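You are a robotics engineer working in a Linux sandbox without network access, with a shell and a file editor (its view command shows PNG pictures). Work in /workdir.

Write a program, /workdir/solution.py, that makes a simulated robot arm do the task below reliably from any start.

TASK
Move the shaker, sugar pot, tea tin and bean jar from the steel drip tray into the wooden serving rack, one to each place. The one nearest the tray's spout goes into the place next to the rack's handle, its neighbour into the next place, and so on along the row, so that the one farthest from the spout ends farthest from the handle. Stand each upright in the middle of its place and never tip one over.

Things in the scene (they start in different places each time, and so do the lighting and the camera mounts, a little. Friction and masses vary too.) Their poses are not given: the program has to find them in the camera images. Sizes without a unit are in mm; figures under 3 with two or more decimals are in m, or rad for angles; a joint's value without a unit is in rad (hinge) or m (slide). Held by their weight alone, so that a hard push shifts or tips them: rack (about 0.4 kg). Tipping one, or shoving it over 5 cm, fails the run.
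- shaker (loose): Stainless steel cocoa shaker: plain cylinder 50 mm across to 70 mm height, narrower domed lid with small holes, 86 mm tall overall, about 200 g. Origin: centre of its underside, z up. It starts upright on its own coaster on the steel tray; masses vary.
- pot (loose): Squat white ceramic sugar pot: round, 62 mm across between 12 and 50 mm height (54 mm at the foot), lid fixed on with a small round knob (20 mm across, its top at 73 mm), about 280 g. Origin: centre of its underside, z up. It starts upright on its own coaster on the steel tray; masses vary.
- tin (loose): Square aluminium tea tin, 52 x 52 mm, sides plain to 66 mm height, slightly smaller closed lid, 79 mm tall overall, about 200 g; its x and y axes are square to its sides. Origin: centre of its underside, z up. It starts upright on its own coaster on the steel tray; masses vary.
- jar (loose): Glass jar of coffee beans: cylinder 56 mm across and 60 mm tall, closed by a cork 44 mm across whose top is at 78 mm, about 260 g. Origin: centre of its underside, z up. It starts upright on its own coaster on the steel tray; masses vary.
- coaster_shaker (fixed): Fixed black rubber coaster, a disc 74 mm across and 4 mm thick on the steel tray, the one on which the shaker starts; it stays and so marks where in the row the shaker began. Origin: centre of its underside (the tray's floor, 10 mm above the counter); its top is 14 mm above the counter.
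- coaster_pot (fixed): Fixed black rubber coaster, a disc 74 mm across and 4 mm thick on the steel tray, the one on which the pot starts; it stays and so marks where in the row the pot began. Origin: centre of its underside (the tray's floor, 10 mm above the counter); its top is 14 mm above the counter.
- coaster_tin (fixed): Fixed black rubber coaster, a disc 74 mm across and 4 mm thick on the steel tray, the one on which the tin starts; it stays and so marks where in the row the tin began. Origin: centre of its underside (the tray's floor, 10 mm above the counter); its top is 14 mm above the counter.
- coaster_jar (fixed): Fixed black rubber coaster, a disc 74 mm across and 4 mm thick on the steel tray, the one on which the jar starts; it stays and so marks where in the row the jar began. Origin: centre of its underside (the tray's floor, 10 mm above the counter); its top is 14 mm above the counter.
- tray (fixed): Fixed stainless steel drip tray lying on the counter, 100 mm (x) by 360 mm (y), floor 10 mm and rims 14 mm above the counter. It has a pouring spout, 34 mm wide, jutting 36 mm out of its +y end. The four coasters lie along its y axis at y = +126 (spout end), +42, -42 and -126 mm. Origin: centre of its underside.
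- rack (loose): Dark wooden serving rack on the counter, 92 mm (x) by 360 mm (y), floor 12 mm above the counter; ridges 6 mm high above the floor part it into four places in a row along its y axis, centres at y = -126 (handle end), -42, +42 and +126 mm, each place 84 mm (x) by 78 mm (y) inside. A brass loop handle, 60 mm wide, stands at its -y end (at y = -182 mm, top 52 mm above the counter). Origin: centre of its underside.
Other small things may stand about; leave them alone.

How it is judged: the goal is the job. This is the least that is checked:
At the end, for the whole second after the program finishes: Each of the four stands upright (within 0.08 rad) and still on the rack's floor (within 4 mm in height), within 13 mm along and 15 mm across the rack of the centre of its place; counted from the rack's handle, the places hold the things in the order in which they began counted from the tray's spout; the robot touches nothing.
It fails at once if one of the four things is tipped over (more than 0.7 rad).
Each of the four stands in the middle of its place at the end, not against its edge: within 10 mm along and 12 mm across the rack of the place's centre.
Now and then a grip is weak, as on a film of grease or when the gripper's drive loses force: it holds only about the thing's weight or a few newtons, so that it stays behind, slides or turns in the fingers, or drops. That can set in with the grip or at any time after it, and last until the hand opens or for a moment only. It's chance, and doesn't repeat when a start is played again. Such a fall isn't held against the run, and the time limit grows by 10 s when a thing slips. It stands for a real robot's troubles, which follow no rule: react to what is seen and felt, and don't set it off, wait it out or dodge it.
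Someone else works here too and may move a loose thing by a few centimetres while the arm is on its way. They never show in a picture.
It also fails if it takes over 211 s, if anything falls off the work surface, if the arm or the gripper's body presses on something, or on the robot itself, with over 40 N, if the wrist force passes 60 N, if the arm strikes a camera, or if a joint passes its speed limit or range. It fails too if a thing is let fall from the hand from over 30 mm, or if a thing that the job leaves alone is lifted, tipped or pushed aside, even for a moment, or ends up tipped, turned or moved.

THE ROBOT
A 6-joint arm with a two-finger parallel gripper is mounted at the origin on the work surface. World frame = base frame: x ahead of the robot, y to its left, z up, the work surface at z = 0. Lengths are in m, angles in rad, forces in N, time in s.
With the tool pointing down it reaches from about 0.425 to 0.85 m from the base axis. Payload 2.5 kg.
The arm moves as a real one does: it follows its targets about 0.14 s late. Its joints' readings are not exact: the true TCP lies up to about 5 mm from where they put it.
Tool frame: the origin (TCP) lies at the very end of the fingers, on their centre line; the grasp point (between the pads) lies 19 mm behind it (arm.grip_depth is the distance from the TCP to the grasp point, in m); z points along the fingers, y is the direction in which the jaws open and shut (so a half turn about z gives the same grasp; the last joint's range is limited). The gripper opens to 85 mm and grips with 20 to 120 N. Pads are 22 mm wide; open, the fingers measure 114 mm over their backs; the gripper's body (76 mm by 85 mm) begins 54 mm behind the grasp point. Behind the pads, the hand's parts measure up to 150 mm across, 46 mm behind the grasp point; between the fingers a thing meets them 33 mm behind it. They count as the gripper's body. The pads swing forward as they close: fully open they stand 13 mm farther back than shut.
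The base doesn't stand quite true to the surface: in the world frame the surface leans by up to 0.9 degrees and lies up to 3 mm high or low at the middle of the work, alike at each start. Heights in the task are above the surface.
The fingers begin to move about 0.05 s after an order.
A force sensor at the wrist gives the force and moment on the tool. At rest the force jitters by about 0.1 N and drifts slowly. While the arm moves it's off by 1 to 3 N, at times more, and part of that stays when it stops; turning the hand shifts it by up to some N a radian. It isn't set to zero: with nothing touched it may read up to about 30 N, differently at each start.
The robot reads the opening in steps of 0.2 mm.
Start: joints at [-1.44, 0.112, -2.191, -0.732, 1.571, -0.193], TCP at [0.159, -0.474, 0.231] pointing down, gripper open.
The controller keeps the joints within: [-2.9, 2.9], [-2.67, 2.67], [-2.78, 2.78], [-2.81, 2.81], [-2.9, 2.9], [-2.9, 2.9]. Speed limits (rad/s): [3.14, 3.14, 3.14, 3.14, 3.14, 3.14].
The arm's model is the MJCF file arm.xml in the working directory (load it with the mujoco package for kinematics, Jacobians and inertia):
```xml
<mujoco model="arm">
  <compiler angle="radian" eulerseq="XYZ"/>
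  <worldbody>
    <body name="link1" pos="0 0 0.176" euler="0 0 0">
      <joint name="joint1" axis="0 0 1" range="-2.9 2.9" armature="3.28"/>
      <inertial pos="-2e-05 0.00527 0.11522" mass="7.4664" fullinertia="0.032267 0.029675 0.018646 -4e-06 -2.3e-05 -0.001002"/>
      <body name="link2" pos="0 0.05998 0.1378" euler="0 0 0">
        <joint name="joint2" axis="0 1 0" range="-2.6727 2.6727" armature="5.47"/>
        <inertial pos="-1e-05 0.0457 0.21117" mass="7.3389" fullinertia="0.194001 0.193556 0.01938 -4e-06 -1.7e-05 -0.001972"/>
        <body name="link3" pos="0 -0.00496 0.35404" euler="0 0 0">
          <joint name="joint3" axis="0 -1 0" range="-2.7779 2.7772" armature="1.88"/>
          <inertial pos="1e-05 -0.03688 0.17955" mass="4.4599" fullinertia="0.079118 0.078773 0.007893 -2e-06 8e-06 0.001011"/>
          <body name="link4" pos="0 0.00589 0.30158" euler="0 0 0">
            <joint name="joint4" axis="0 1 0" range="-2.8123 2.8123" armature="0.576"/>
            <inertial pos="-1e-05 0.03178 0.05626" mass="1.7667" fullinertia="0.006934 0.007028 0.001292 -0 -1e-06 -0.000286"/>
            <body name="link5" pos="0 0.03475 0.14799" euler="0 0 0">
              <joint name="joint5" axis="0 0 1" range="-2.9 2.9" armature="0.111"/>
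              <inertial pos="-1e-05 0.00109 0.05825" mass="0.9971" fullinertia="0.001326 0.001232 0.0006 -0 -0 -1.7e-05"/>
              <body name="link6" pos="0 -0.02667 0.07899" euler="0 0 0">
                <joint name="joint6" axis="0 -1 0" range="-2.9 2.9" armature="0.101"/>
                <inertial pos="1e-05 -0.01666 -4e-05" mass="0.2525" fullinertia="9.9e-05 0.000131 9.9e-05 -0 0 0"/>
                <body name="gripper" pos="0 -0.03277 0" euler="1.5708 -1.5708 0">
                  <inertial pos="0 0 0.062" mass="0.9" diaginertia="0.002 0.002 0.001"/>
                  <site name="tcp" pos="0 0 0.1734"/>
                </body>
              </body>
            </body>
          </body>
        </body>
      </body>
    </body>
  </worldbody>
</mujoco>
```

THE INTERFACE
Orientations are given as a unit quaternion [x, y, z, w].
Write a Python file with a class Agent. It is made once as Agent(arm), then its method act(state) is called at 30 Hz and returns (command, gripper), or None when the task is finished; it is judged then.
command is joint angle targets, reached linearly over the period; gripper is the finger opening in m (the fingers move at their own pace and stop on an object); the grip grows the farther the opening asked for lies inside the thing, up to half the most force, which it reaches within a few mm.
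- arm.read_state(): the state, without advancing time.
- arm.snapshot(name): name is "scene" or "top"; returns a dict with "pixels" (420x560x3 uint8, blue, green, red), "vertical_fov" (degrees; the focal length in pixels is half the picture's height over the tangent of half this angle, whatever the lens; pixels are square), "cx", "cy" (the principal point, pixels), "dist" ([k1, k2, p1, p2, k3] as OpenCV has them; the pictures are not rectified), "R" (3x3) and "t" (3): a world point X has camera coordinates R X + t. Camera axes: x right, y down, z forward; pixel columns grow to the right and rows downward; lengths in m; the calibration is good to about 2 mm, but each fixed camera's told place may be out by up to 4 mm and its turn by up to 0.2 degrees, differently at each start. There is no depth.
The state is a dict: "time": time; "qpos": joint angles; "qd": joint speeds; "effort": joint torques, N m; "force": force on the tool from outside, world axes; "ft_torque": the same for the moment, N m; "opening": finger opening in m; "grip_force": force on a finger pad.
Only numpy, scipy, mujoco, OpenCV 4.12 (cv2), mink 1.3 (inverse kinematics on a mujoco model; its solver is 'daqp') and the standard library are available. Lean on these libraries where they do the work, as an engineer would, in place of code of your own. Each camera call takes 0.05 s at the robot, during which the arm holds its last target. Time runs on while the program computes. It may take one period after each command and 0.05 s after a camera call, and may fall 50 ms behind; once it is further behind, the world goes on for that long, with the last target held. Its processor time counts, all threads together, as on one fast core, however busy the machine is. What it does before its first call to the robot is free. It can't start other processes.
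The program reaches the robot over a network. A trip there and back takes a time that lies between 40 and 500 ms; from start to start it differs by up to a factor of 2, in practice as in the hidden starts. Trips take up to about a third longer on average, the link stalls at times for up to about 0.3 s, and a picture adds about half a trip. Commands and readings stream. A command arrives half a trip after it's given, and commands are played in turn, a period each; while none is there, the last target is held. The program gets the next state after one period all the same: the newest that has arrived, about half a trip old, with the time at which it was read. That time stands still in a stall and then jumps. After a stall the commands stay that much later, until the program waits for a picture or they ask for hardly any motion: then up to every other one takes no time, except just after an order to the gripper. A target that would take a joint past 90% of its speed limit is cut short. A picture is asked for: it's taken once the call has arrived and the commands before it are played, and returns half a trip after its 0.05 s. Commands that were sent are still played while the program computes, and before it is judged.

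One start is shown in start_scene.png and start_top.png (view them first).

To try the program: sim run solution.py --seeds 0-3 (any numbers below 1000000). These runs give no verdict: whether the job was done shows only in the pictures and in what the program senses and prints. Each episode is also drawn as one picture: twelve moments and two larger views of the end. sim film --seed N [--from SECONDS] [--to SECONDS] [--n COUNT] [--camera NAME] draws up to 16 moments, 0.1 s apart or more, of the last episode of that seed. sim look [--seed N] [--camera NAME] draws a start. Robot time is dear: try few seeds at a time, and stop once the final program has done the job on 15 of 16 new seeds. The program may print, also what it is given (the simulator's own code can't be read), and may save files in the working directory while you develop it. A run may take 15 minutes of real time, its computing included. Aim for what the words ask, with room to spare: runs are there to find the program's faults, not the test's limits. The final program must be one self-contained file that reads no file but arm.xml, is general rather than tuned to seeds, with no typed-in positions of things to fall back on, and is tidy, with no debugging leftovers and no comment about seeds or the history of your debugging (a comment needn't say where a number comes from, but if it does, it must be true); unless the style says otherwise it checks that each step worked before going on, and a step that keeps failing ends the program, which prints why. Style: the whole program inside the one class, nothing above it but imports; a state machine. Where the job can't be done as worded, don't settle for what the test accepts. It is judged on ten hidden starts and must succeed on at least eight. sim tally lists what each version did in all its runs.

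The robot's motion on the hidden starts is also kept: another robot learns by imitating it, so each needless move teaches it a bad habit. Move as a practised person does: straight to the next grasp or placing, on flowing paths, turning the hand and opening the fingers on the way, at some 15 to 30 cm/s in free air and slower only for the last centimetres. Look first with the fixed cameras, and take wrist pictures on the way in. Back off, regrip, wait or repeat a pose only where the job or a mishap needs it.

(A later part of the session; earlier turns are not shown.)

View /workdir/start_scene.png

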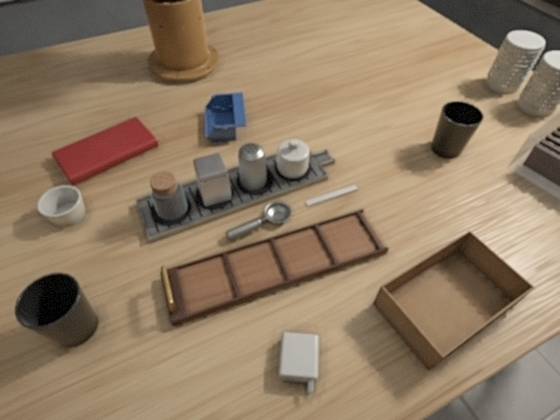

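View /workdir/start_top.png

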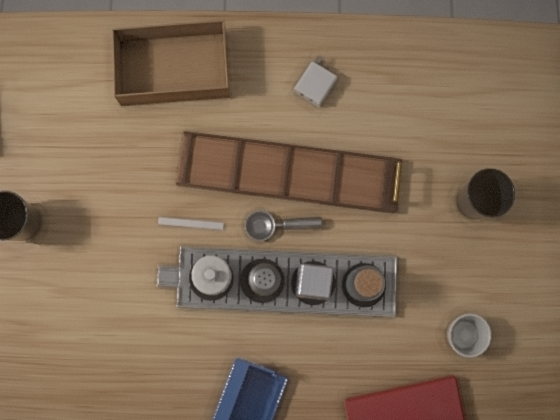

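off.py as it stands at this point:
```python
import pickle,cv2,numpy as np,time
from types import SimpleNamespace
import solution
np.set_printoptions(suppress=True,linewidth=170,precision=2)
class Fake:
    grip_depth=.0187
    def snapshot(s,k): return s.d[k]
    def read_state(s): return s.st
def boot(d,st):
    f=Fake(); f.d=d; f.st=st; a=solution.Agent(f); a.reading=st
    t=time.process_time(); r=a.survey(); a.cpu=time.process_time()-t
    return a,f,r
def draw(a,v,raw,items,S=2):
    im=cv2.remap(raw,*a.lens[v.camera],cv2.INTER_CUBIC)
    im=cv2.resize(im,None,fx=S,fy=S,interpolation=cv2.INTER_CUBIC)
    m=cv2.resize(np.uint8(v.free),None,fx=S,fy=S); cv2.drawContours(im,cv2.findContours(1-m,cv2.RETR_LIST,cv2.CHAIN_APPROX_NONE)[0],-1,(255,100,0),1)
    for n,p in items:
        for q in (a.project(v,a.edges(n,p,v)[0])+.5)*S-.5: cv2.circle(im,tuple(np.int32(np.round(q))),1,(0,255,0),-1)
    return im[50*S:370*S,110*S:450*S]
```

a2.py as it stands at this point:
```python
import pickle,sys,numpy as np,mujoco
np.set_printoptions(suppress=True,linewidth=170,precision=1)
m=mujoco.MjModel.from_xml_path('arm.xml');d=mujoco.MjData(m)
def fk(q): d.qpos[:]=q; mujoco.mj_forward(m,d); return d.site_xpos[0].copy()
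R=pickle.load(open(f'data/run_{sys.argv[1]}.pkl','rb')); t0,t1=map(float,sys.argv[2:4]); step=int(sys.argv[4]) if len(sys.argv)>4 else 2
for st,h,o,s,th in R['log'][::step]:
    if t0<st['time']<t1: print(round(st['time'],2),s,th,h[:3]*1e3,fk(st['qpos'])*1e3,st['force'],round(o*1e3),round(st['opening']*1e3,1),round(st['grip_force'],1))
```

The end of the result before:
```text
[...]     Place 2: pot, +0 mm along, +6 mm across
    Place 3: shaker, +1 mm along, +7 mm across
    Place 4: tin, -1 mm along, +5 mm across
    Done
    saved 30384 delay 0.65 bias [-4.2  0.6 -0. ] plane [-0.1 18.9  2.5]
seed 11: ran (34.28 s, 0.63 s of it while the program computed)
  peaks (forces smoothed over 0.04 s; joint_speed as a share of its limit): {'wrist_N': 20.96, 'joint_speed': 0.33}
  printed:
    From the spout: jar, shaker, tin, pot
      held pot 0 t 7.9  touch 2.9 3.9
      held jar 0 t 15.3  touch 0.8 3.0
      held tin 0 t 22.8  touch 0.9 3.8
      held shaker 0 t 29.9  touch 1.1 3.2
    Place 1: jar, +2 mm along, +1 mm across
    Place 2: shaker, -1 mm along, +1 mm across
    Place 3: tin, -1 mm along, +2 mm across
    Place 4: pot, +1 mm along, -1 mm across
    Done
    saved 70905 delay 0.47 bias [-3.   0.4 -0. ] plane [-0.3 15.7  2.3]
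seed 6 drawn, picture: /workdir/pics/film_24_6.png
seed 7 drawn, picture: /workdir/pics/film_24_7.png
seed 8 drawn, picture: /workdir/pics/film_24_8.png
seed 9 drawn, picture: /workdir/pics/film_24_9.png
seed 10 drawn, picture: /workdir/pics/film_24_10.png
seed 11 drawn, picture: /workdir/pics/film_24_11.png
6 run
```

```bash
cd /workdir; python -c "
import cv2,numpy as np
ims=[cv2.resize(cv2.imread(f'pics/film_24_{s}.png')[770:1050,100:480],None,fx=2.6,fy=2.6,interpolation=cv2.INTER_CUBIC) for s in (7,8,9,10)]
cv2.imwrite('pics/z2.png',np.vstack([np.hstack(ims[:2]),np.hstack(ims[2:])]))"
cat > t12.py <<'E'
from off import *
import io,contextlib,glob,sys
ims=[]
for key in sys.argv[1:]:
    R=pickle.load(open(f'data/run_{key}.pkl','rb')); P=R['pics']
    a,f,r=boot({'top':P[0]['shot'],'scene':P[1]['shot']},P[0]['st'])
    for c in ('top','scene'):
        v=a.picture(c); print(c,{n:((a.fit(n,a.pose[n],[v],.008,.02).pose-a.pose[n])*1e3)[[0,1,3]] for n in a.pose})
    for p in P[2:]:
        f.d={p['cam']:p['shot']}; f.st=p['st']; a.bias=p['bias']; a.pose=dict(p['pose']); a.thing=p['thing']; v=a.picture(p['cam'])
        r=a.fit('rack',a.pose['rack'],[v],.03,.06); o=f"{p['st']['time']:.1f} {p['cam']} {p['state']} {p['thing']} rack {((r.pose-a.pose['rack'])*1e3)[[0,1,3]]} {r.score:.2f} {r.in_sight:.2f} |"
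        for n in a.others(None):
            if a.support(a.pose[n])==.012 or (p['state']=='align' and n==a.thing):
                r=a.fit(n,a.pose[n],[v],.012,.08); a.hand=np.zeros(4)
                ref=a.tcp() if p['state']=='align' else a.place_pose(n)
                o+=f" {n} {(r.pose-ref)[:2]*1e3} {r.score:.2f} {r.in_sight:.2f}"
                if p['state']=='align': ims.append(draw(a,v,p['shot']['pixels'],[(n,r.pose)]))
        print(o)
cv2.imwrite('pics/z.png',np.hstack(ims))
E
export OMP_NUM_THREADS=1 OPENBLAS_NUM_THREADS=1;  python t12.py 25369 1803 30384
```

View /workdir/pics/z2.png

View /workdir/pics/z.png

```text
From the spout: pot, jar, shaker, tin
top {'rack': array([ 0. , -0.5,  0. ]), 'tray': array([0.5, 0. , 0. ]), 'pot': array([2.5, 1. , 0. ]), 'jar': array([2. , 1.5, 0. ]), 'shaker': array([ 1., -1.,  0.]), 'tin': array([ 0.  ,  1.  , 37.04])}
scene {'rack': array([0.5, 0. , 0. ]), 'tray': array([ 0.5 ,  0.  , -5.13]), 'pot': array([-0.5,  1. ,  0. ]), 'jar': array([-0.5,  0. ,  0. ]), 'shaker': array([-1. ,  0.5,  0. ]), 'tin': array([-1.5,  1. ,  0. ])}
4.2 scene sight tin rack [0.75 0.   0.  ] 0.41 0.59 |
6.0 scene align tin rack [0.75 0.   7.69] 0.41 0.57 | tin [-4.1   2.03] 0.57 0.39
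8.4 scene aim tin rack [0.   0.75 0.  ] 0.42 1.00 |
13.2 scene sight pot rack [0. 0. 0.] 0.43 0.93 | tin [ 6.5 -6.5] 0.39 1.00
14.8 scene sight tin rack [0.75 0.75 0.  ] 0.45 0.89 | tin [ 6.5 -6.5] 0.39 1.00
17.6 scene aim tin rack [0.   0.75 0.  ] 0.41 1.00 |
21.1 scene sight pot rack [0. 0. 0.] 0.43 0.93 | tin [5.  3.5] 0.37 1.00
25.0 scene aim pot rack [ 0.    0.   -7.69] 0.43 0.87 | tin [6.  1.5] 0.36 1.00
29.6 scene sight shaker rack [0. 0. 0.] 0.42 0.59 | pot [ 6.  -0.5] 0.63 1.00 tin [ -8.  -12.5] 0.00 0.00
33.0 scene aim shaker rack [0.   0.75 0.  ] 0.36 0.82 | pot [ 7. -1.] 0.59 1.00 tin [ 7.5 -2.5] 0.37 0.75
36.5 scene sight jar rack [0.75 0.75 0.  ] 0.38 0.70 | shaker [5. 0.] 0.33 1.00 pot [6. 0.] 0.63 1.00 tin [6. 4.] 0.30 0.63
40.0 scene aim jar rack [0.75 0.75 0.  ] 0.32 0.69 | shaker [ 5.5 -0.5] 0.31 0.87 pot [ 6.5 -1. ] 0.59 1.00 tin [5. 2.] 0.42 0.96
43.2 scene inspect None rack [0.75 0.   0.  ] 0.32 0.64 | shaker [ 7.  -1.5] 0.30 0.83 pot [ 5.5 -0.5] 0.65 1.00 tin [4.5 3. ] 0.42 0.96 jar [ 6.  -2.5] 0.54 0.94
From the spout: jar, pot, shaker, tin
top {'rack': array([0. , 0.5, 0. ]), 'tray': array([ 0.  , -0.5 ,  5.13]), 'jar': array([1.5, 0.5, 0. ]), 'pot': array([1.5, 0. , 0. ]), 'shaker': array([ 1. , -1.5,  0. ]), 'tin': array([  2.  ,  -1.  , -37.04])}
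scene {'rack': array([ 0.5, -0.5,  0. ]), 'tray': array([0.5, 0. , 0. ]), 'jar': array([-1., -1.,  0.]), 'pot': array([-0.5,  0. ,  0. ]), 'shaker': array([-3. ,  2.5,  0. ]), 'tin': array([ -1.  ,   1.  , -37.04])}
4.9 scene sight tin rack [ 0.75 -0.75  0.  ] 0.40 0.69 |
6.9 scene align tin rack [ 0.75 -0.75 -7.69] 0.39 0.66 | tin [-1.82  0.55] 0.56 0.42
9.5 scene aim tin rack [ 9. 15.  0.] 0.40 0.99 |
15.5 scene sight jar rack [0. 0. 0.] 0.42 0.93 | tin [11.5 -6. ] 0.39 1.00
19.9 scene aim jar rack [-0.75 -3.    0.  ] 0.42 0.88 | tin [ 7.5 -3. ] 0.40 1.00
24.7 scene sight shaker rack [-0.75 -0.75 15.38] 0.36 0.65 | tin [ -6.5 -17. ] 0.00 0.00 jar [10.5 -0.5] 0.52 1.00
28.6 scene hunt shaker rack [-0.75 -2.25  0.  ] 0.38 0.82 | tin [ 6.  -3.5] 0.39 0.73 jar [10.5 -1. ] 0.57 1.00
29.3 top hunt shaker rack [-0.75 -1.5   0.  ] 0.33 0.61 | tin [7.5 1. ] 0.76 0.49 jar [10.  -3.5] 0.61 1.00
31.2 scene sight jar rack [ 0.   -0.75  7.69] 0.39 0.85 | tin [ 7.35 -0.96] 0.40 1.00 jar [10.65  2.46] 0.47 0.90
34.4 scene aim jar rack [ 2.25 -0.75 30.77] 0.42 0.90 | tin [10.85 -1.96] 0.38 1.00
38.5 scene sight tin rack [ 2.25  0.75 30.77] 0.41 0.84 | tin [10.35 -3.46] 0.36 0.93 jar [ 8. -4.] 0.60 1.00
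41.7 scene aim tin rack [ 4.5   0.75 15.38] 0.38 0.93 | jar [10.5 -2.5] 0.62 1.00
47.9 scene sight jar rack [ 4.5   0.   15.38] 0.40 0.87 | tin [8.5 0.5] 0.40 1.00 jar [11. -3.] 0.45 0.89
51.1 scene aim jar rack [4.5  0.75 7.69] 0.41 0.91 | tin [ 9.  -0.5] 0.40 1.00
55.7 scene sight tin rack [ 5.25  0.75 15.38] 0.40 0.87 | tin [8.5 0. ] 0.36 0.92 jar [ 7.  -1.5] 0.62 1.00
57.6 scene sight pot rack [ 5.25  0.75 15.38] 0.40 0.84 | tin [8.5 0. ] 0.38 0.71 jar [ 7.  -1.5] 0.51 1.00
61.5 scene aim pot rack [ 5.25  0.75 15.38] 0.34 0.83 | tin [10.  -0.5] 0.41 1.00 jar [ 8.  -0.5] 0.60 1.00
66.4 scene sight tin rack [ 4.5   0.75 30.77] 0.35 0.78 | pot [6.  1.5] 0.57 1.00 tin [10.5 -0.5] 0.35 0.92 jar [ 6.5 -1.5] 0.63 1.00
69.6 scene aim tin rack [5.25 0.75 7.69] 0.34 0.86 | pot [7.5 1.5] 0.60 1.00 jar [ 8.  -2.5] 0.61 1.00
74.4 scene sight shaker rack [ 4.5   1.5  23.08] 0.31 0.57 | pot [7.5 0.5] 0.59 1.00 tin [-14. -14.] 0.00 0.00 jar [ 8.5 -2.5] 0.57 1.00
78.2 scene aim shaker rack [6.   1.5  7.69] 0.28 0.80 | pot [7.5 1.5] 0.56 1.00 tin [12. -2.] 0.41 1.00 jar [ 8. -2.] 0.63 1.00
82.5 scene inspect None rack [-0.75  0.    0.  ] 0.29 0.73 | shaker [ 6. -1.] 0.43 0.88 pot [ 1.07 -1.48] 0.65 1.00 tin [ 4.29 -3.57] 0.41 0.90 jar [ 0.21 -3.43] 0.59 1.00
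From the spout: jar, pot, shaker, tin
top {'rack': array([ 0.5, -0.5,  0. ]), 'tray': array([ 0. , -0.5,  0. ]), 'jar': array([ 1.5, -1. ,  0. ]), 'pot': array([3., 0., 0.]), 'shaker': array([ 1. , -0.5,  0. ]), 'tin': array([0.5, 0.5, 0. ])}
scene {'rack': array([-0.5,  0. ,  0. ]), 'tray': array([ 1.5, -0.5,  0. ]), 'jar': array([-2. ,  0.5,  0. ]), 'pot': array([-0.5,  0. ,  0. ]), 'shaker': array([-5.5,  3. ,  0. ]), 'tin': array([0., 0., 0.])}
4.3 scene sight tin rack [-0.75  0.    0.  ] 0.49 1.00 |
6.3 scene align tin rack [-0.75  0.    0.  ] 0.49 1.00 | tin [-4.18  0.88] 0.62 0.55
9.1 scene aim tin rack [-0.75  0.75  7.69] 0.45 0.99 |
13.7 scene sight jar rack [-0.75  0.    0.  ] 0.46 0.93 | tin [5.5 0. ] 0.35 1.00
18.1 scene aim jar rack [-0.75  0.    0.  ] 0.45 0.84 | tin [5.  0.5] 0.33 1.00
25.2 scene sight shaker rack [-0.75  0.    0.  ] 0.44 0.87 | tin [ 6.5 -1.5] 0.35 1.00 jar [5.5 0. ] 0.59 1.00
29.1 scene aim shaker rack [-0.75  0.75  0.  ] 0.40 0.83 | tin [ 5.  -1.5] 0.33 0.66 jar [ 6.  -0.5] 0.62 1.00
34.3 scene sight pot rack [-0.75  0.75  0.  ] 0.41 0.81 | shaker [7.5 0.5] 0.39 1.00 tin [5. 2.] 0.31 1.00 jar [5.5 1.5] 0.58 1.00
38.2 scene aim pot rack [-1.5   0.75  0.  ] 0.37 0.67 | shaker [7.5 1. ] 0.38 0.84 tin [5.5 0. ] 0.35 0.97 jar [6.  0.5] 0.65 1.00
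43.0 scene inspect None rack [-1.5   0.75  0.  ] 0.34 0.66 | shaker [7. 2.] 0.39 0.71 pot [5.5 1. ] 0.67 0.74 tin [5.5 0. ] 0.36 0.96 jar [6.  0.5] 0.61 1.00
```

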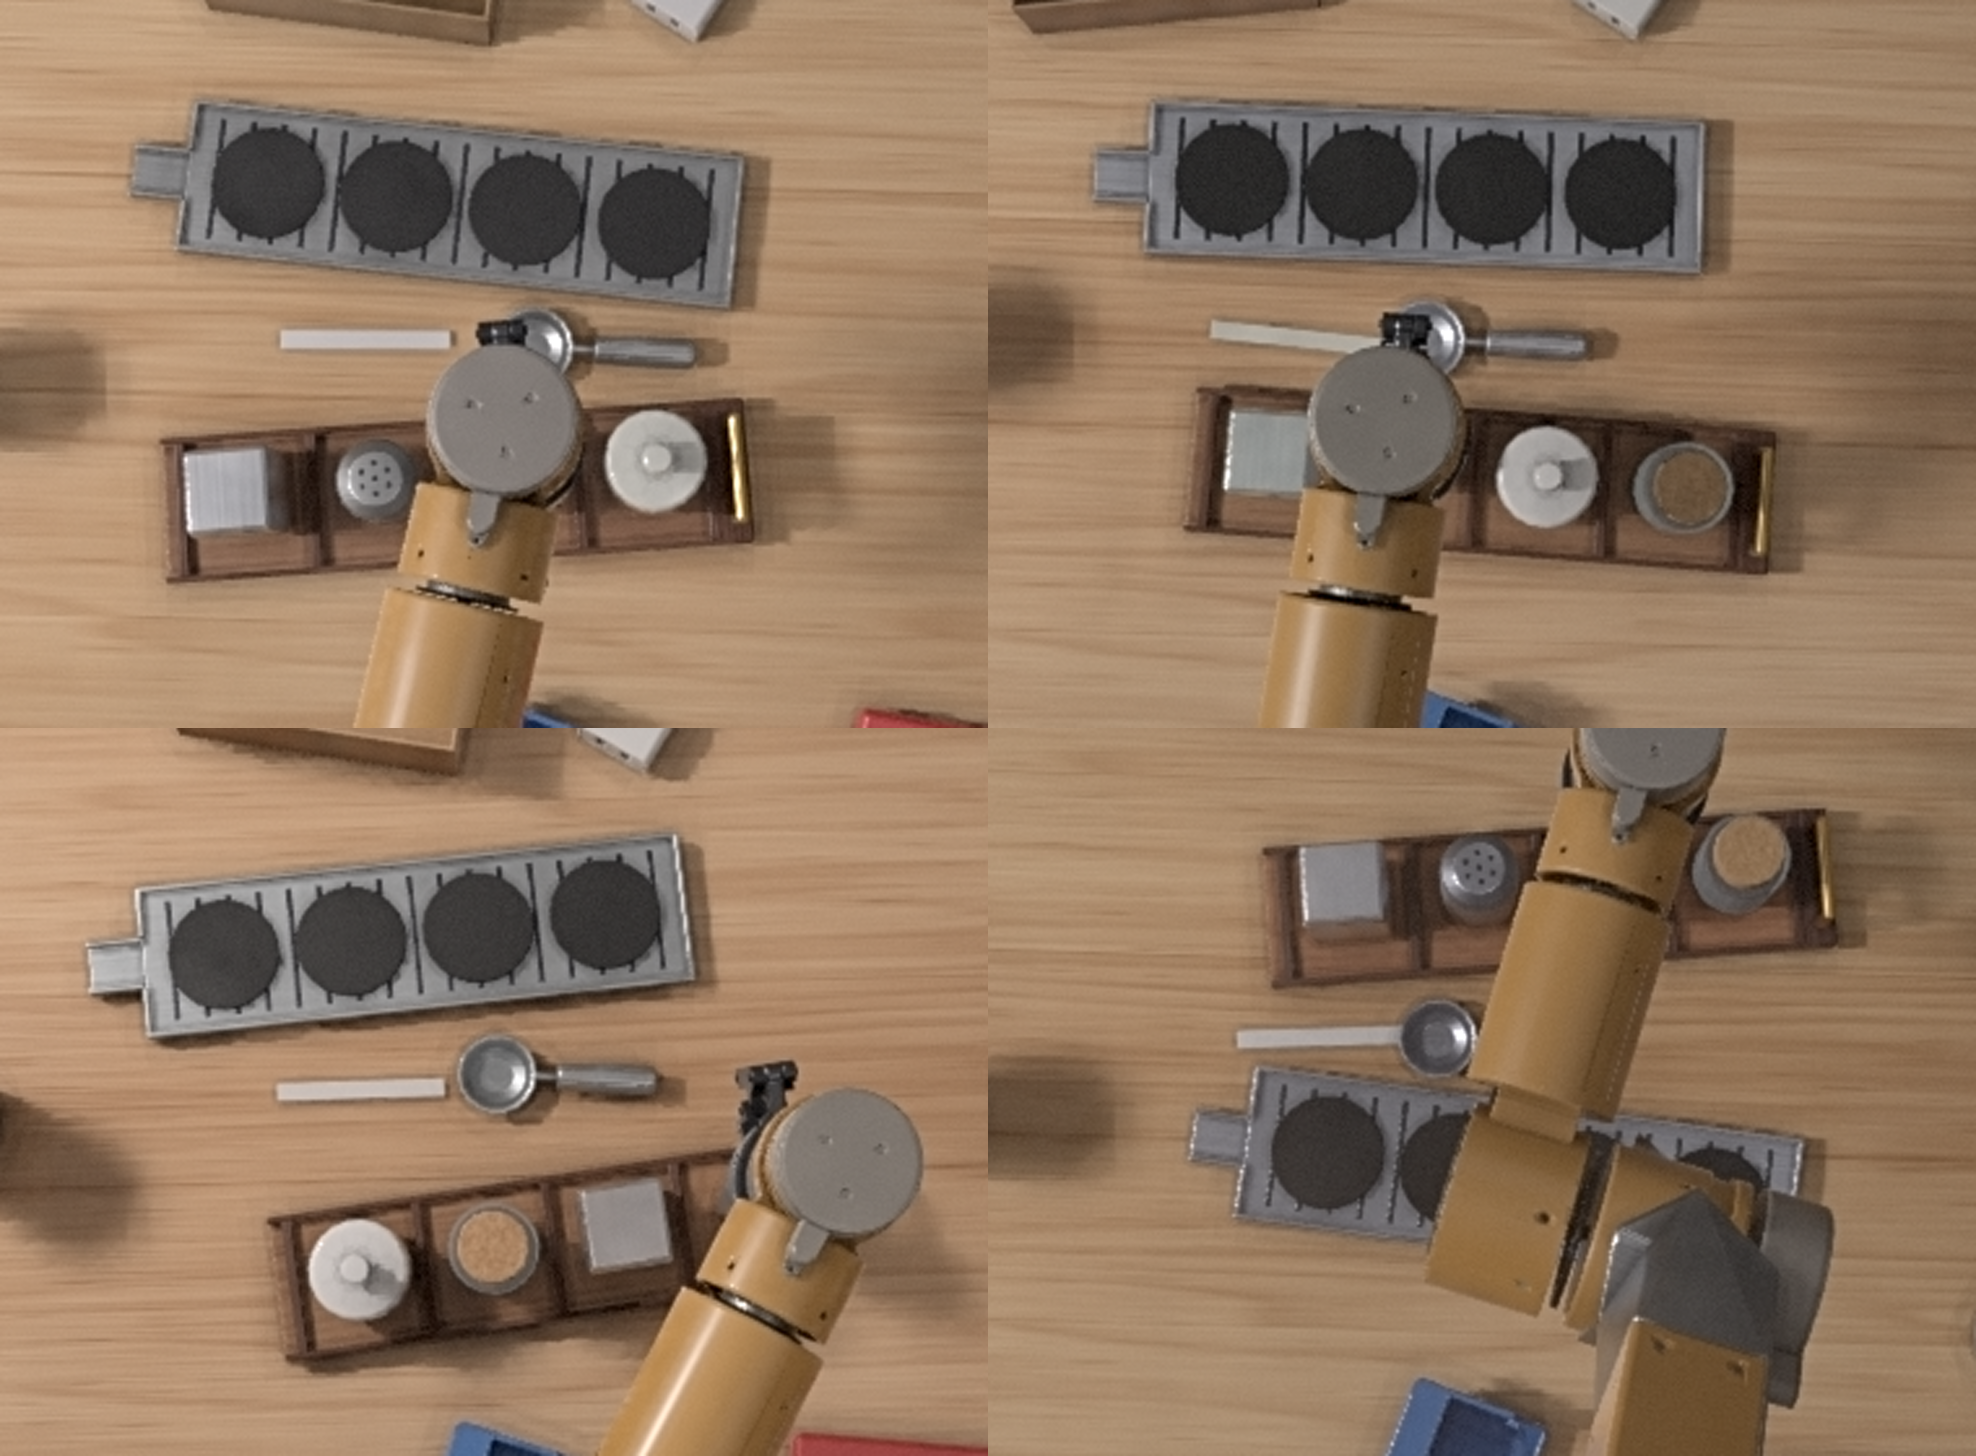

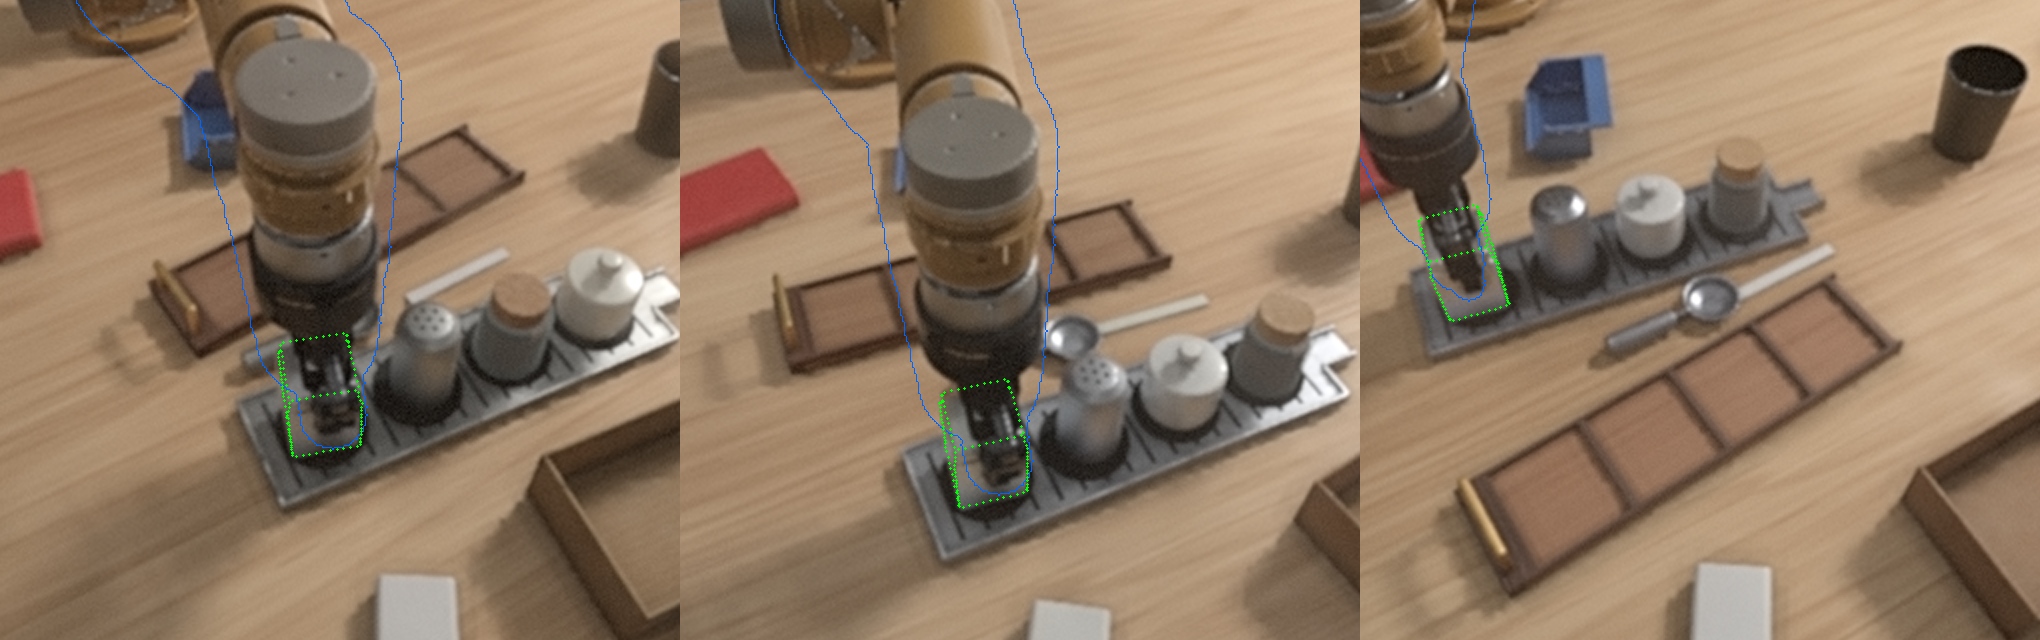

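```bash
cd /workdir; python a2.py 1803 19.5 23 3; echo;  python a2.py 30384 9 12.5 3; echo; python a2.py 1803 26.3 28 1; python a2.py 1803 34 37 3
```

```bash
cd /workdir; sim film --seed 8 --from 26 --to 28.5 --n 12
```

```text
20.05 touch jar [ 473.1 -134.    85.9] [ 475.4 -134.3   87.6] [-1.2  1.8  4.5] 40 54.2 63.7
20.15 touch jar [ 473.1 -134.    76.8] [ 475.2 -134.3   87.4] [-1.1  1.6  4.5] 40 54.2 63.7
20.25 touch jar [ 473.1 -134.    62.4] [ 475.1 -134.4   87.3] [-1.   1.5  4.5] 40 54.2 63.7
20.35 touch jar [ 473.1 -134.    55.2] [ 475.  -134.4   87.2] [-1.1  1.4  4.4] 40 54.2 63.7
20.45 touch jar [ 473.1 -134.    51.2] [ 475.  -134.4   87.2] [-1.3  1.5  4.5] 40 54.2 63.7
20.55 touch jar [ 473.1 -134.    47.7] [ 474.9 -134.4   87.2] [-1.2  1.4  4.5] 40 54.2 63.7
20.65 touch jar [ 473.1 -134.    46.7] [ 475.3 -134.5   86.7] [-1.   1.7  5.2] 40 54.2 63.7
20.75 touch jar [ 473.1 -134.    46.2] [ 476.1 -134.9   81.5] [-1.3  1.7  5.9] 40 54.2 63.7
20.85 touch jar [ 473.1 -134.    45.8] [ 474.8 -134.3   68.1] [-0.7  1.5  4.4] 40 54.2 63.7
20.95 touch jar [ 473.1 -134.    45.3] [ 473.2 -133.5   56.9] [-1.   1.5  3.2] 40 54.2 63.7
21.05 touch jar [ 473.1 -134.    44.8] [ 474.1 -133.9   52.3] [-1.6  1.7  4.3] 40 54.2 63.7
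21.15 touch jar [ 473.1 -134.    44.4] [ 474.7 -134.3   49.2] [-0.9  1.1  4.5] 40 54.2 63.7
21.25 touch jar [ 473.1 -134.    43.9] [ 474.7 -134.3   47.2] [-1.   1.2  4.3] 40 54.2 63.7
21.35 touch jar [ 473.1 -134.    43.4] [ 475.  -134.4   46.8] [-1.   1.6  4.3] 40 54.2 63.7
21.45 touch jar [ 473.1 -134.    42.9] [ 475.1 -134.4   46.3] [-1.   1.5  4.4] 40 54.2 63.7
21.55 touch jar [ 473.1 -134.    42.5] [ 475.1 -134.4   45.8] [-1.   1.5  4.5] 40 54.2 63.7
21.65 touch jar [ 473.1 -134.    42. ] [ 475.  -134.3   45.2] [-1.1  1.5  4.3] 40 54.2 63.7
21.75 touch jar [ 473.1 -134.    41.5] [ 475.3 -134.5   45. ] [-1.5  1.6  7.2] 40 54.2 63.8
21.85 release jar [ 473.1 -134.    41.5] [ 475.7 -134.7   45. ] [-2.2  2.1 11.5] 85 54.2 64.3
21.95 release jar [ 473.1 -134.    41.5] [ 476.1 -134.9   45. ] [-3.1  2.1 16.1] 85 54.2 64.7
22.05 release jar [ 473.1 -134.    41.5] [ 476.5 -135.2   45. ] [-3.1  2.3 18.7] 85 54.2 65.0
22.15 release jar [ 473.1 -134.    41.5] [ 476.9 -135.4   45. ] [-3.9  2.6 21.6] 85 54.2 65.3
22.25 release jar [ 473.1 -134.    41.5] [ 477.3 -135.6   45. ] [-4.4  2.8 24.4] 85 54.2 65.5
22.35 release jar [ 473.1 -134.    41.5] [ 477.1 -135.4   44. ] [0.4 1.1 8.5] 85 57.8 0.0
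22.45 sight shaker [ 473.1 -134.    44.6] [ 476.4 -135.    42.7] [0.4 1.6 8.4] 85 71.8 0.0
22.55 sight shaker [ 473.1 -134.    57.4] [ 475.8 -134.7   42.2] [-1.1  2.   7.3] 85 84.3 0.0
22.65 sight shaker [ 473.2 -133.9   80.5] [ 475.7 -134.7   42.1] [-0.7  1.5  7.2] 85 85.0 0.0
22.75 sight shaker [ 475.2 -132.6  102.9] [ 475.5 -134.7   41.9] [-0.9  1.1  7.8] 85 85.0 0.0
22.85 sight shaker [ 483.  -127.6  115.4] [ 475.3 -134.5   41.8] [-1.   1.4  7.8] 85 85.0 0.0
22.95 sight shaker [ 500.4 -116.5  122.5] [ 475.1 -134.4   41.6] [-0.7  1.3  8. ] 85 85.0 0.0

9.11 touch tin [649.4  81.5  89.3] [653.5  80.4  90.8] [ 3.2 15.8  7.7] 36 51.5 62.0
9.21 touch tin [649.4  81.5  80.4] [653.5  80.6  90.6] [ 2.9 15.6  7.3] 36 51.5 62.0
9.31 touch tin [649.4  81.5  68.5] [653.6  80.8  90.6] [ 3.  15.6  7.2] 36 51.5 62.0
9.41 touch tin [649.4  81.5  63.3] [653.6  80.8  90.6] [ 3.  15.6  7.4] 36 51.5 62.0
9.51 touch tin [649.4  81.5  59.4] [653.5  80.9  90.5] [ 3.1 15.6  7.2] 36 51.5 62.0
9.61 touch tin [649.4  81.5  56.8] [653.6  80.9  90.5] [ 3.1 15.8  7.1] 36 51.5 62.0
9.71 touch tin [649.4  81.5  56.2] [653.6  80.9  90.1] [ 2.9 15.6  7.8] 36 51.5 62.0
9.81 touch tin [649.4  81.5  55.8] [654.2  81.   86.1] [ 2.5 15.5  8.4] 36 50.8 72.3
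9.91 touch tin [649.4  81.5  55.3] [653.5  80.9  74.6] [ 3.8 15.6  7.2] 36 51.7 17.2
10.01 touch tin [649.4  81.5  54.9] [652.1  81.   64.5] [ 1.7 16.5  5.8] 36 50.8 70.4
10.11 touch tin [649.4  81.5  54.4] [653.1  80.9  60.9] [ 2.4 15.5  7.5] 36 50.8 70.4
10.21 touch tin [649.4  81.5  53.9] [653.5  80.9  58.1] [ 2.9 16.1  7.2] 36 50.8 70.4
10.31 touch tin [649.4  81.5  53.5] [653.4  80.9  56.6] [ 3.  15.9  7.1] 36 50.8 70.4
10.41 touch tin [649.4  81.5  53. ] [653.8  80.9  56.4] [ 3.5 16.   7.4] 36 50.8 70.4
10.51 touch tin [649.4  81.5  52.5] [653.8  80.9  56. ] [ 3.  15.7  7.3] 36 50.8 70.4
10.61 touch tin [649.4  81.5  52.1] [653.7  80.9  55.4] [ 3.1 15.9  7.2] 36 50.8 70.4
10.71 touch tin [649.4  81.5  51.6] [653.7  80.9  54.8] [ 2.9 15.8  7.4] 36 50.8 70.4
10.81 touch tin [649.4  81.5  51.2] [653.6  80.9  54.2] [ 3.3 15.9  7.8] 36 50.8 70.4
10.91 touch tin [649.4  81.5  50.7] [653.8  80.9  53.9] [ 2.8 16.1  8.6] 36 50.8 70.6
11.01 touch tin [649.4  81.5  50.2] [654.1  80.9  53.9] [ 2.6 16.1  9.6] 36 50.8 70.8
11.11 release tin [649.4  81.5  50.1] [654.4  80.9  53.8] [ 1.9 16.1 12. ] 85 50.8 71.1
11.21 release tin [649.4  81.5  50.1] [654.7  80.9  53.7] [ 1.4 16.4 14.1] 85 50.8 71.5
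11.31 release tin [649.4  81.5  50.1] [655.   80.9  53.6] [ 0.8 16.2 16.5] 85 50.8 71.8
11.41 release tin [649.4  81.5  50.1] [655.3  80.9  53.6] [ 0.3 16.5 17.7] 85 50.8 71.9
11.51 release tin [649.4  81.5  50.1] [655.6  80.9  53.5] [ 0.3 16.5 19. ] 85 50.8 72.1
11.61 release tin [649.4  81.5  50.1] [656.   80.9  53.5] [ 0.1 16.5 20.3] 85 50.8 72.3
11.71 sight jar [649.4  81.5  51.3] [653.8  80.8  50.2] [ 1.9 15.4  7.8] 85 61.5 0.0
11.81 sight jar [649.4  81.5  60.5] [654.5  80.9  50.7] [ 3.3 15.9  9.7] 85 75.4 0.0
11.91 sight jar [649.3  81.5  80.4] [654.   80.9  50. ] [ 2.8 16.   8.9] 85 85.0 0.0
12.01 sight jar [647.5  81.6 103.6] [654.2  80.9  50.4] [ 3.4 16.   9.2] 85 85.0 0.0
12.11 sight jar [639.4  82.2 117.3] [653.9  81.   50.1] [ 3.1 16.1  9.3] 85 85.0 0.0
12.21 sight jar [620.4  83.4 125. ] [653.9  80.9  50. ] [ 3.1 15.6  9.2] 85 85.0 0.0
12.31 sight jar [593.9  85.1 129.5] [653.4  80.9  49.8] [ 3.2 15.5  9. ] 85 85.0 0.0
12.41 sight jar [566.6  86.9 131. ] [651.8  80.9  52.6] [ 2.6 15.9  8.4] 85 85.0 0.0

26.32 aim shaker [668.7 -11.   57.7] [671.1 -11.4  57.6] [-2.6  1.8 10.1] 34 48.2 61.7
26.36 aim shaker [668.7 -11.   59.6] [671.1 -11.4  57.5] [-4.   1.8 13.1] 34 48.2 62.2
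26.39 aim shaker [668.7 -11.   62.6] [671.2 -11.4  57.5] [-5.   1.7 14.1] 34 48.2 62.1
26.43 aim shaker [668.7 -11.   66.9] [671.2 -11.4  57.5] [-5.   1.7 14.1] 34 48.2 62.2
26.46 aim shaker [668.7 -11.   72.3] [671.2 -11.4  57.5] [-4.5  1.6 13.8] 34 48.2 62.2
26.49 aim shaker [668.7 -11.   79. ] [671.2 -11.4  57.5] [-4.6  1.9 13.9] 34 48.2 62.3
26.52 aim shaker [668.5 -11.   86.5] [671.2 -11.4  57.5] [-1.8  1.5  9.6] 34 48.6 48.4
26.56 aim shaker [668.2 -11.   94. ] [671.1 -11.4  57.1] [-1.8  1.4 10. ] 34 49.1 20.0
26.59 aim shaker [667.3 -11.  100.7] [671.  -11.4  56.9] [-0.9  1.4  9.3] 34 49.1 16.8
26.62 aim shaker [665.9 -10.9 106.2] [671.  -11.4  56.9] [-0.9  1.5  9. ] 34 49.1 16.1
26.66 aim shaker [663.8 -10.8 110.3] [671.  -11.4  56.9] [-0.9  1.5  9.3] 34 49.1 15.7
26.69 aim shaker [660.8 -10.6 113.4] [671.  -11.4  56.9] [-0.7  1.5  9.4] 34 49.1 15.6
26.73 aim shaker [656.7 -10.3 115.5] [671.  -11.4  56.9] [-0.8  1.5  9.5] 34 49.1 15.6
26.76 aim shaker [651.4  -9.7 117. ] [671.  -11.4  56.8] [-0.8  1.5  9.4] 34 49.1 15.6
26.79 aim shaker [644.8  -8.7 117.8] [671.  -11.4  56.8] [-0.9  1.4  9.5] 34 49.1 15.6
26.82 aim shaker [637.1  -7.1 118.1] [671.  -11.4  56.8] [-0.7  1.4  9.4] 34 49.1 15.6
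26.86 aim shaker [628.8  -4.5 118.1] [671.  -11.4  56.8] [-0.7  1.6  9.4] 34 49.1 15.6
26.89 aim shaker [620.4  -0.9 117.8] [671.  -11.4  56.8] [-0.8  1.5  9.5] 34 49.1 15.6
26.93 aim shaker [612.2   3.4 117.1] [670.9 -11.4  56.9] [0.6 1.3 7.8] 34 49.1 15.4
26.96 aim shaker [604.2   8.  116.2] [670.4 -11.3  57. ] [-0.3  1.3  6. ] 34 49.1 15.2
26.99 aim shaker [596.2  12.5 115. ] [669.5 -11.2  57.8] [-0.9  1.7  5. ] 34 49.1 14.9
27.02 aim shaker [587.9  16.5 113.5] [669.1 -11.2  60.2] [-1.2  1.7  4.7] 34 49.1 13.9
27.06 aim shaker [579.4  19.9 112. ] [669.1 -11.2  64.3] [-0.8  0.5  4.8] 34 49.1 12.1
27.09 aim shaker [570.7  22.6 110.3] [669.3 -11.3  69.9] [-1.1 -0.3  6.4] 34 49.1 9.8
27.12 aim shaker [561.8  24.7 108.6] [669.7 -11.4  76.6] [0.2 1.5 7.5] 34 49.1 6.8
27.16 aim shaker [552.8  26.5 107. ] [670.1 -11.5  83.9] [-2.2  1.4  7.9] 34 47.9 3.5
27.19 aim shaker [543.7  27.9 105.3] [670.4 -11.5  91.6] [-0.9  1.4  8.3] 34 45.0 11.7
27.23 aim shaker [534.6  29.2 103.6] [670.3 -11.6  98.9] [0.8 1.3 8.9] 34 39.9 0.0
27.26 aim shaker [525.5  30.2 101.9] [669.5 -11.6 105.3] [-0.1  2.3  9. ] 34 35.0 0.0
27.29 recover shaker [518.5  30.9 100.6] [667.7 -11.5 110.2] [0.9 1.7 7.8] 34 34.1 0.0
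27.32 recover shaker [513.4  31.4  99.7] [664.7 -11.4 113.9] [1.5 2.2 8.9] 34 34.1 0.0
27.36 recover shaker [510.1  31.7  99.1] [660.3 -11.  116.1] [1.7 0.9 9. ] 34 33.9 0.0
27.39 recover shaker [508.5  31.9  98.8] [654.7 -10.3 117.4] [1.1 1.1 7.9] 34 33.9 0.0
27.43 hunt shaker [508.5  31.9  99.1] [648.2  -9.2 118.1] [0.1 1.8 8.5] 85 33.9 0.0
27.46 hunt shaker [508.5  31.9 100. ] [641.   -7.8 118.6] [-0.4  2.   8.4] 85 33.9 0.0
27.49 hunt shaker [508.5  31.9 101.9] [633.5  -5.8 118.8] [-0.2  1.6  8.8] 85 33.9 0.0
27.52 hunt shaker [508.5  31.9 104.9] [625.8  -2.8 118.7] [-0.4 -0.1  7.5] 85 33.9 0.0
27.56 hunt shaker [508.5  31.9 108.8] [618.    1.1 118.2] [-0.3  2.1  8.3] 85 33.9 0.0
27.59 hunt shaker [508.5  31.9 112.9] [610.    5.4 117.5] [-1.8  1.   7.8] 85 33.9 0.0
27.62 hunt shaker [508.5  31.9 116.5] [602.    9.5 116.5] [-0.4  2.   8.2] 85 33.9 0.0
27.66 hunt shaker [508.5  31.9 118.9] [593.7  13.3 115.3] [-1.7  2.3  8.7] 85 33.9 0.0
27.69 hunt shaker [508.5  31.9 120.2] [585.3  16.6 113.8] [-0.7  2.4  9. ] 85 33.9 0.0
27.73 hunt shaker [508.5  31.9 120.8] [576.7  19.5 112.3] [-1.9  2.3  7.3] 85 33.9 0.0
27.76 hunt shaker [508.5  31.9 120.9] [567.9  21.9 110.7] [-2.3  3.   7.4] 85 33.9 0.0
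27.79 sight jar [508.4  31.5 121. ] [559.1  23.8 109.1] [-0.4  3.3  7.6] 85 33.9 0.0
34.46 touch jar [ 471.9 -136.    85.5] [ 473.6 -136.1   86.3] [-1.   1.3  4.6] 40 53.7 68.4
34.56 touch jar [ 471.9 -136.    76.4] [ 473.6 -136.1   86.3] [-1.   1.5  4.6] 40 53.7 68.4
34.66 touch jar [ 471.9 -136.    61.8] [ 473.6 -136.2   86.3] [-0.9  1.5  4.5] 40 53.7 68.4
34.76 touch jar [ 471.9 -136.    54.6] [ 473.6 -136.2   86.3] [-1.   1.6  4.4] 40 53.7 68.4
34.86 touch jar [ 471.9 -136.    50.6] [ 473.6 -136.2   86.4] [-1.1  1.6  4.4] 40 53.7 68.4
34.96 touch jar [ 471.9 -136.    47. ] [ 473.6 -136.2   86.4] [-1.   1.6  4.5] 40 53.7 68.4
35.06 touch jar [ 471.9 -136.    46.1] [ 474.3 -136.5   86.8] [-1.3  1.5  5.5] 40 53.7 68.4
35.16 touch jar [ 471.9 -136.    45.6] [ 475.4 -137.    82. ] [-1.4  1.6  4.9] 40 53.7 68.4
35.26 touch jar [ 471.9 -136.    45.1] [ 474.  -136.4   68.4] [-1.5  1.7  5.2] 40 53.7 68.4
35.36 touch jar [ 471.9 -136.    44.7] [ 472.6 -135.7   57.3] [-1.9  2.4  4.3] 40 53.7 68.4
35.46 touch jar [ 471.9 -136.    44.2] [ 473.3 -136.    52.4] [-1.3  1.2  4.6] 40 53.7 68.4
35.56 release jar [ 471.9 -136.    43.9] [ 474.6 -136.7   49.8] [-2.4  1.7 12.3] 85 53.7 69.4
35.66 release jar [ 471.9 -136.    43.9] [ 476.3 -137.6   49.6] [-3.8  2.6 20.6] 85 53.7 70.1
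35.76 release jar [ 471.9 -136.    43.9] [ 476.9 -137.9   49.6] [-3.9  2.7 22.3] 85 53.7 70.3
35.86 release jar [ 471.9 -136.    43.9] [ 477.3 -138.1   49.6] [-4.2  2.9 24. ] 85 53.7 70.5
35.96 release jar [ 471.9 -136.    43.9] [ 477.7 -138.3   49.5] [-4.4  3.1 26. ] 85 53.7 70.7
36.06 release jar [ 471.9 -136.    43.9] [ 478.1 -138.5   49.5] [-5.   3.4 28.7] 85 53.7 70.9
36.16 sight tin [ 471.9 -136.    44.2] [ 475.5 -137.3   46.1] [-2.8  0.6  6.5] 85 62.0 0.0
36.26 sight tin [ 471.9 -136.    50. ] [ 475.6 -137.4   45.7] [-1.   0.8  8.9] 85 76.0 0.0
36.36 sight tin [ 471.9 -136.    66.5] [ 475.1 -137.    45.1] [-0.7  1.5  8.1] 85 85.0 0.0
36.46 sight tin [ 472.  -135.4   90.9] [ 474.6 -136.7   44.6] [-1.1  1.5  7.7] 85 85.0 0.0
36.56 sight tin [ 472.4 -130.8  108.9] [ 474.3 -136.6   44.3] [-1.   1.4  7.7] 85 85.0 0.0
36.66 sight tin [ 473.8 -117.3  118.2] [ 474.1 -136.5   44.1] [-1.2  1.2  7.8] 85 85.0 0.0
36.76 sight tin [476.3 -92.8 123.8] [ 473.7 -136.3   43.8] [-0.5  1.1  8.1] 85 85.0 0.0
36.86 sight tin [479.2 -65.3 127.6] [ 472.2 -135.6   45.8] [-1.8  1.8  6.4] 85 85.0 0.0
36.96 sight tin [482.  -37.6 130.1] [ 472.1 -135.5   57.8] [-1.3  1.   7. ] 85 85.0 0.0
```

```text
picture: /workdir/pics/part_0_8.png
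```

View /workdir/pics/part_0_8.png

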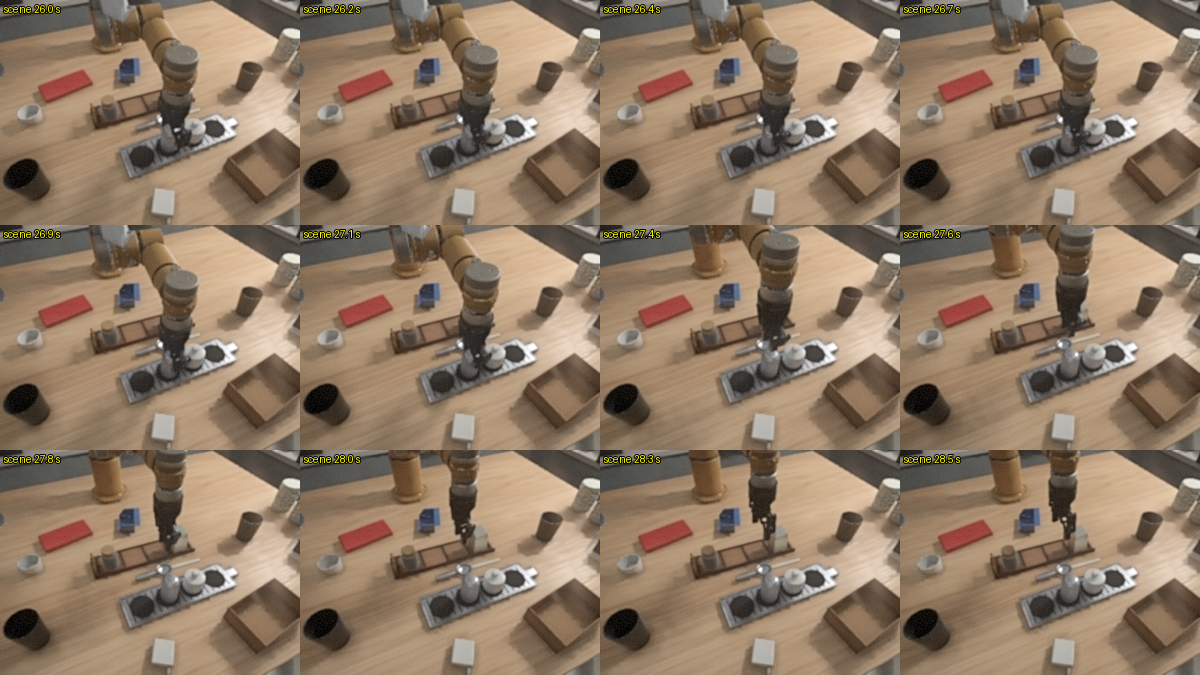

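```bash
cd /workdir; cat > t13.py <<'E'
from off import *
import io,contextlib,glob,sys
ims=[]
for key,ts in (('25369',(13.2,21.1)),('1803',(15.5,19.9)),('47285',(21.,)),('30384',(13.7,))):
    R=pickle.load(open(f'data/run_{key}.pkl','rb')); P=R['pics']
    a,f,r=boot({'top':P[0]['shot'],'scene':P[1]['shot']},P[0]['st'])
    for t in ts:
        p=min(P,key=lambda p:abs(p['st']['time']-t))
        f.d={p['cam']:p['shot']}; f.st=p['st']; a.bias=p['bias']; a.pose=dict(p['pose']); a.thing=p['thing']; v=a.picture(p['cam'])
        r=a.fit('tin',a.pose['tin'],[v],.012,.15); print((r.pose-a.pose['tin'])*1e3,r.score)
        S=8; im=cv2.resize(cv2.remap(p['shot']['pixels'],*a.lens['scene'],cv2.INTER_CUBIC),None,fx=S,fy=S,interpolation=cv2.INTER_CUBIC)
        Q=(a.project(v,a.edges('tin',r.pose,v)[0])+.5)*S-.5
        for q in Q: cv2.circle(im,tuple(np.int32(np.round(q))),1,(0,255,0),-1)
        ims.append(cv2.getRectSubPix(im,(500,560),tuple(map(float,Q.mean(0)))))
cv2.imwrite('pics/z.png',np.vstack([np.hstack(ims[:3]),np.hstack(ims[3:])]))
E
export OMP_NUM_THREADS=1 OPENBLAS_NUM_THREADS=1;  python t13.py
```

View /workdir/pics/z.png

```text
From the spout: pot, jar, shaker, tin
[ 6.5 -6.5  0.   0. ] 0.3903224
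[ 5.    3.5   0.   37.04] 0.3742735
From the spout: jar, pot, shaker, tin
[ 11.5   -6.     0.   -74.07] 0.3898106
[0. 0. 0. 0.] 0.4020987
From the spout: shaker, tin, jar, pot
[8.5 0.  0.  0. ] 0.38599825
From the spout: jar, pot, shaker, tin
[5.5 0.  0.  0. ] 0.34741578
```

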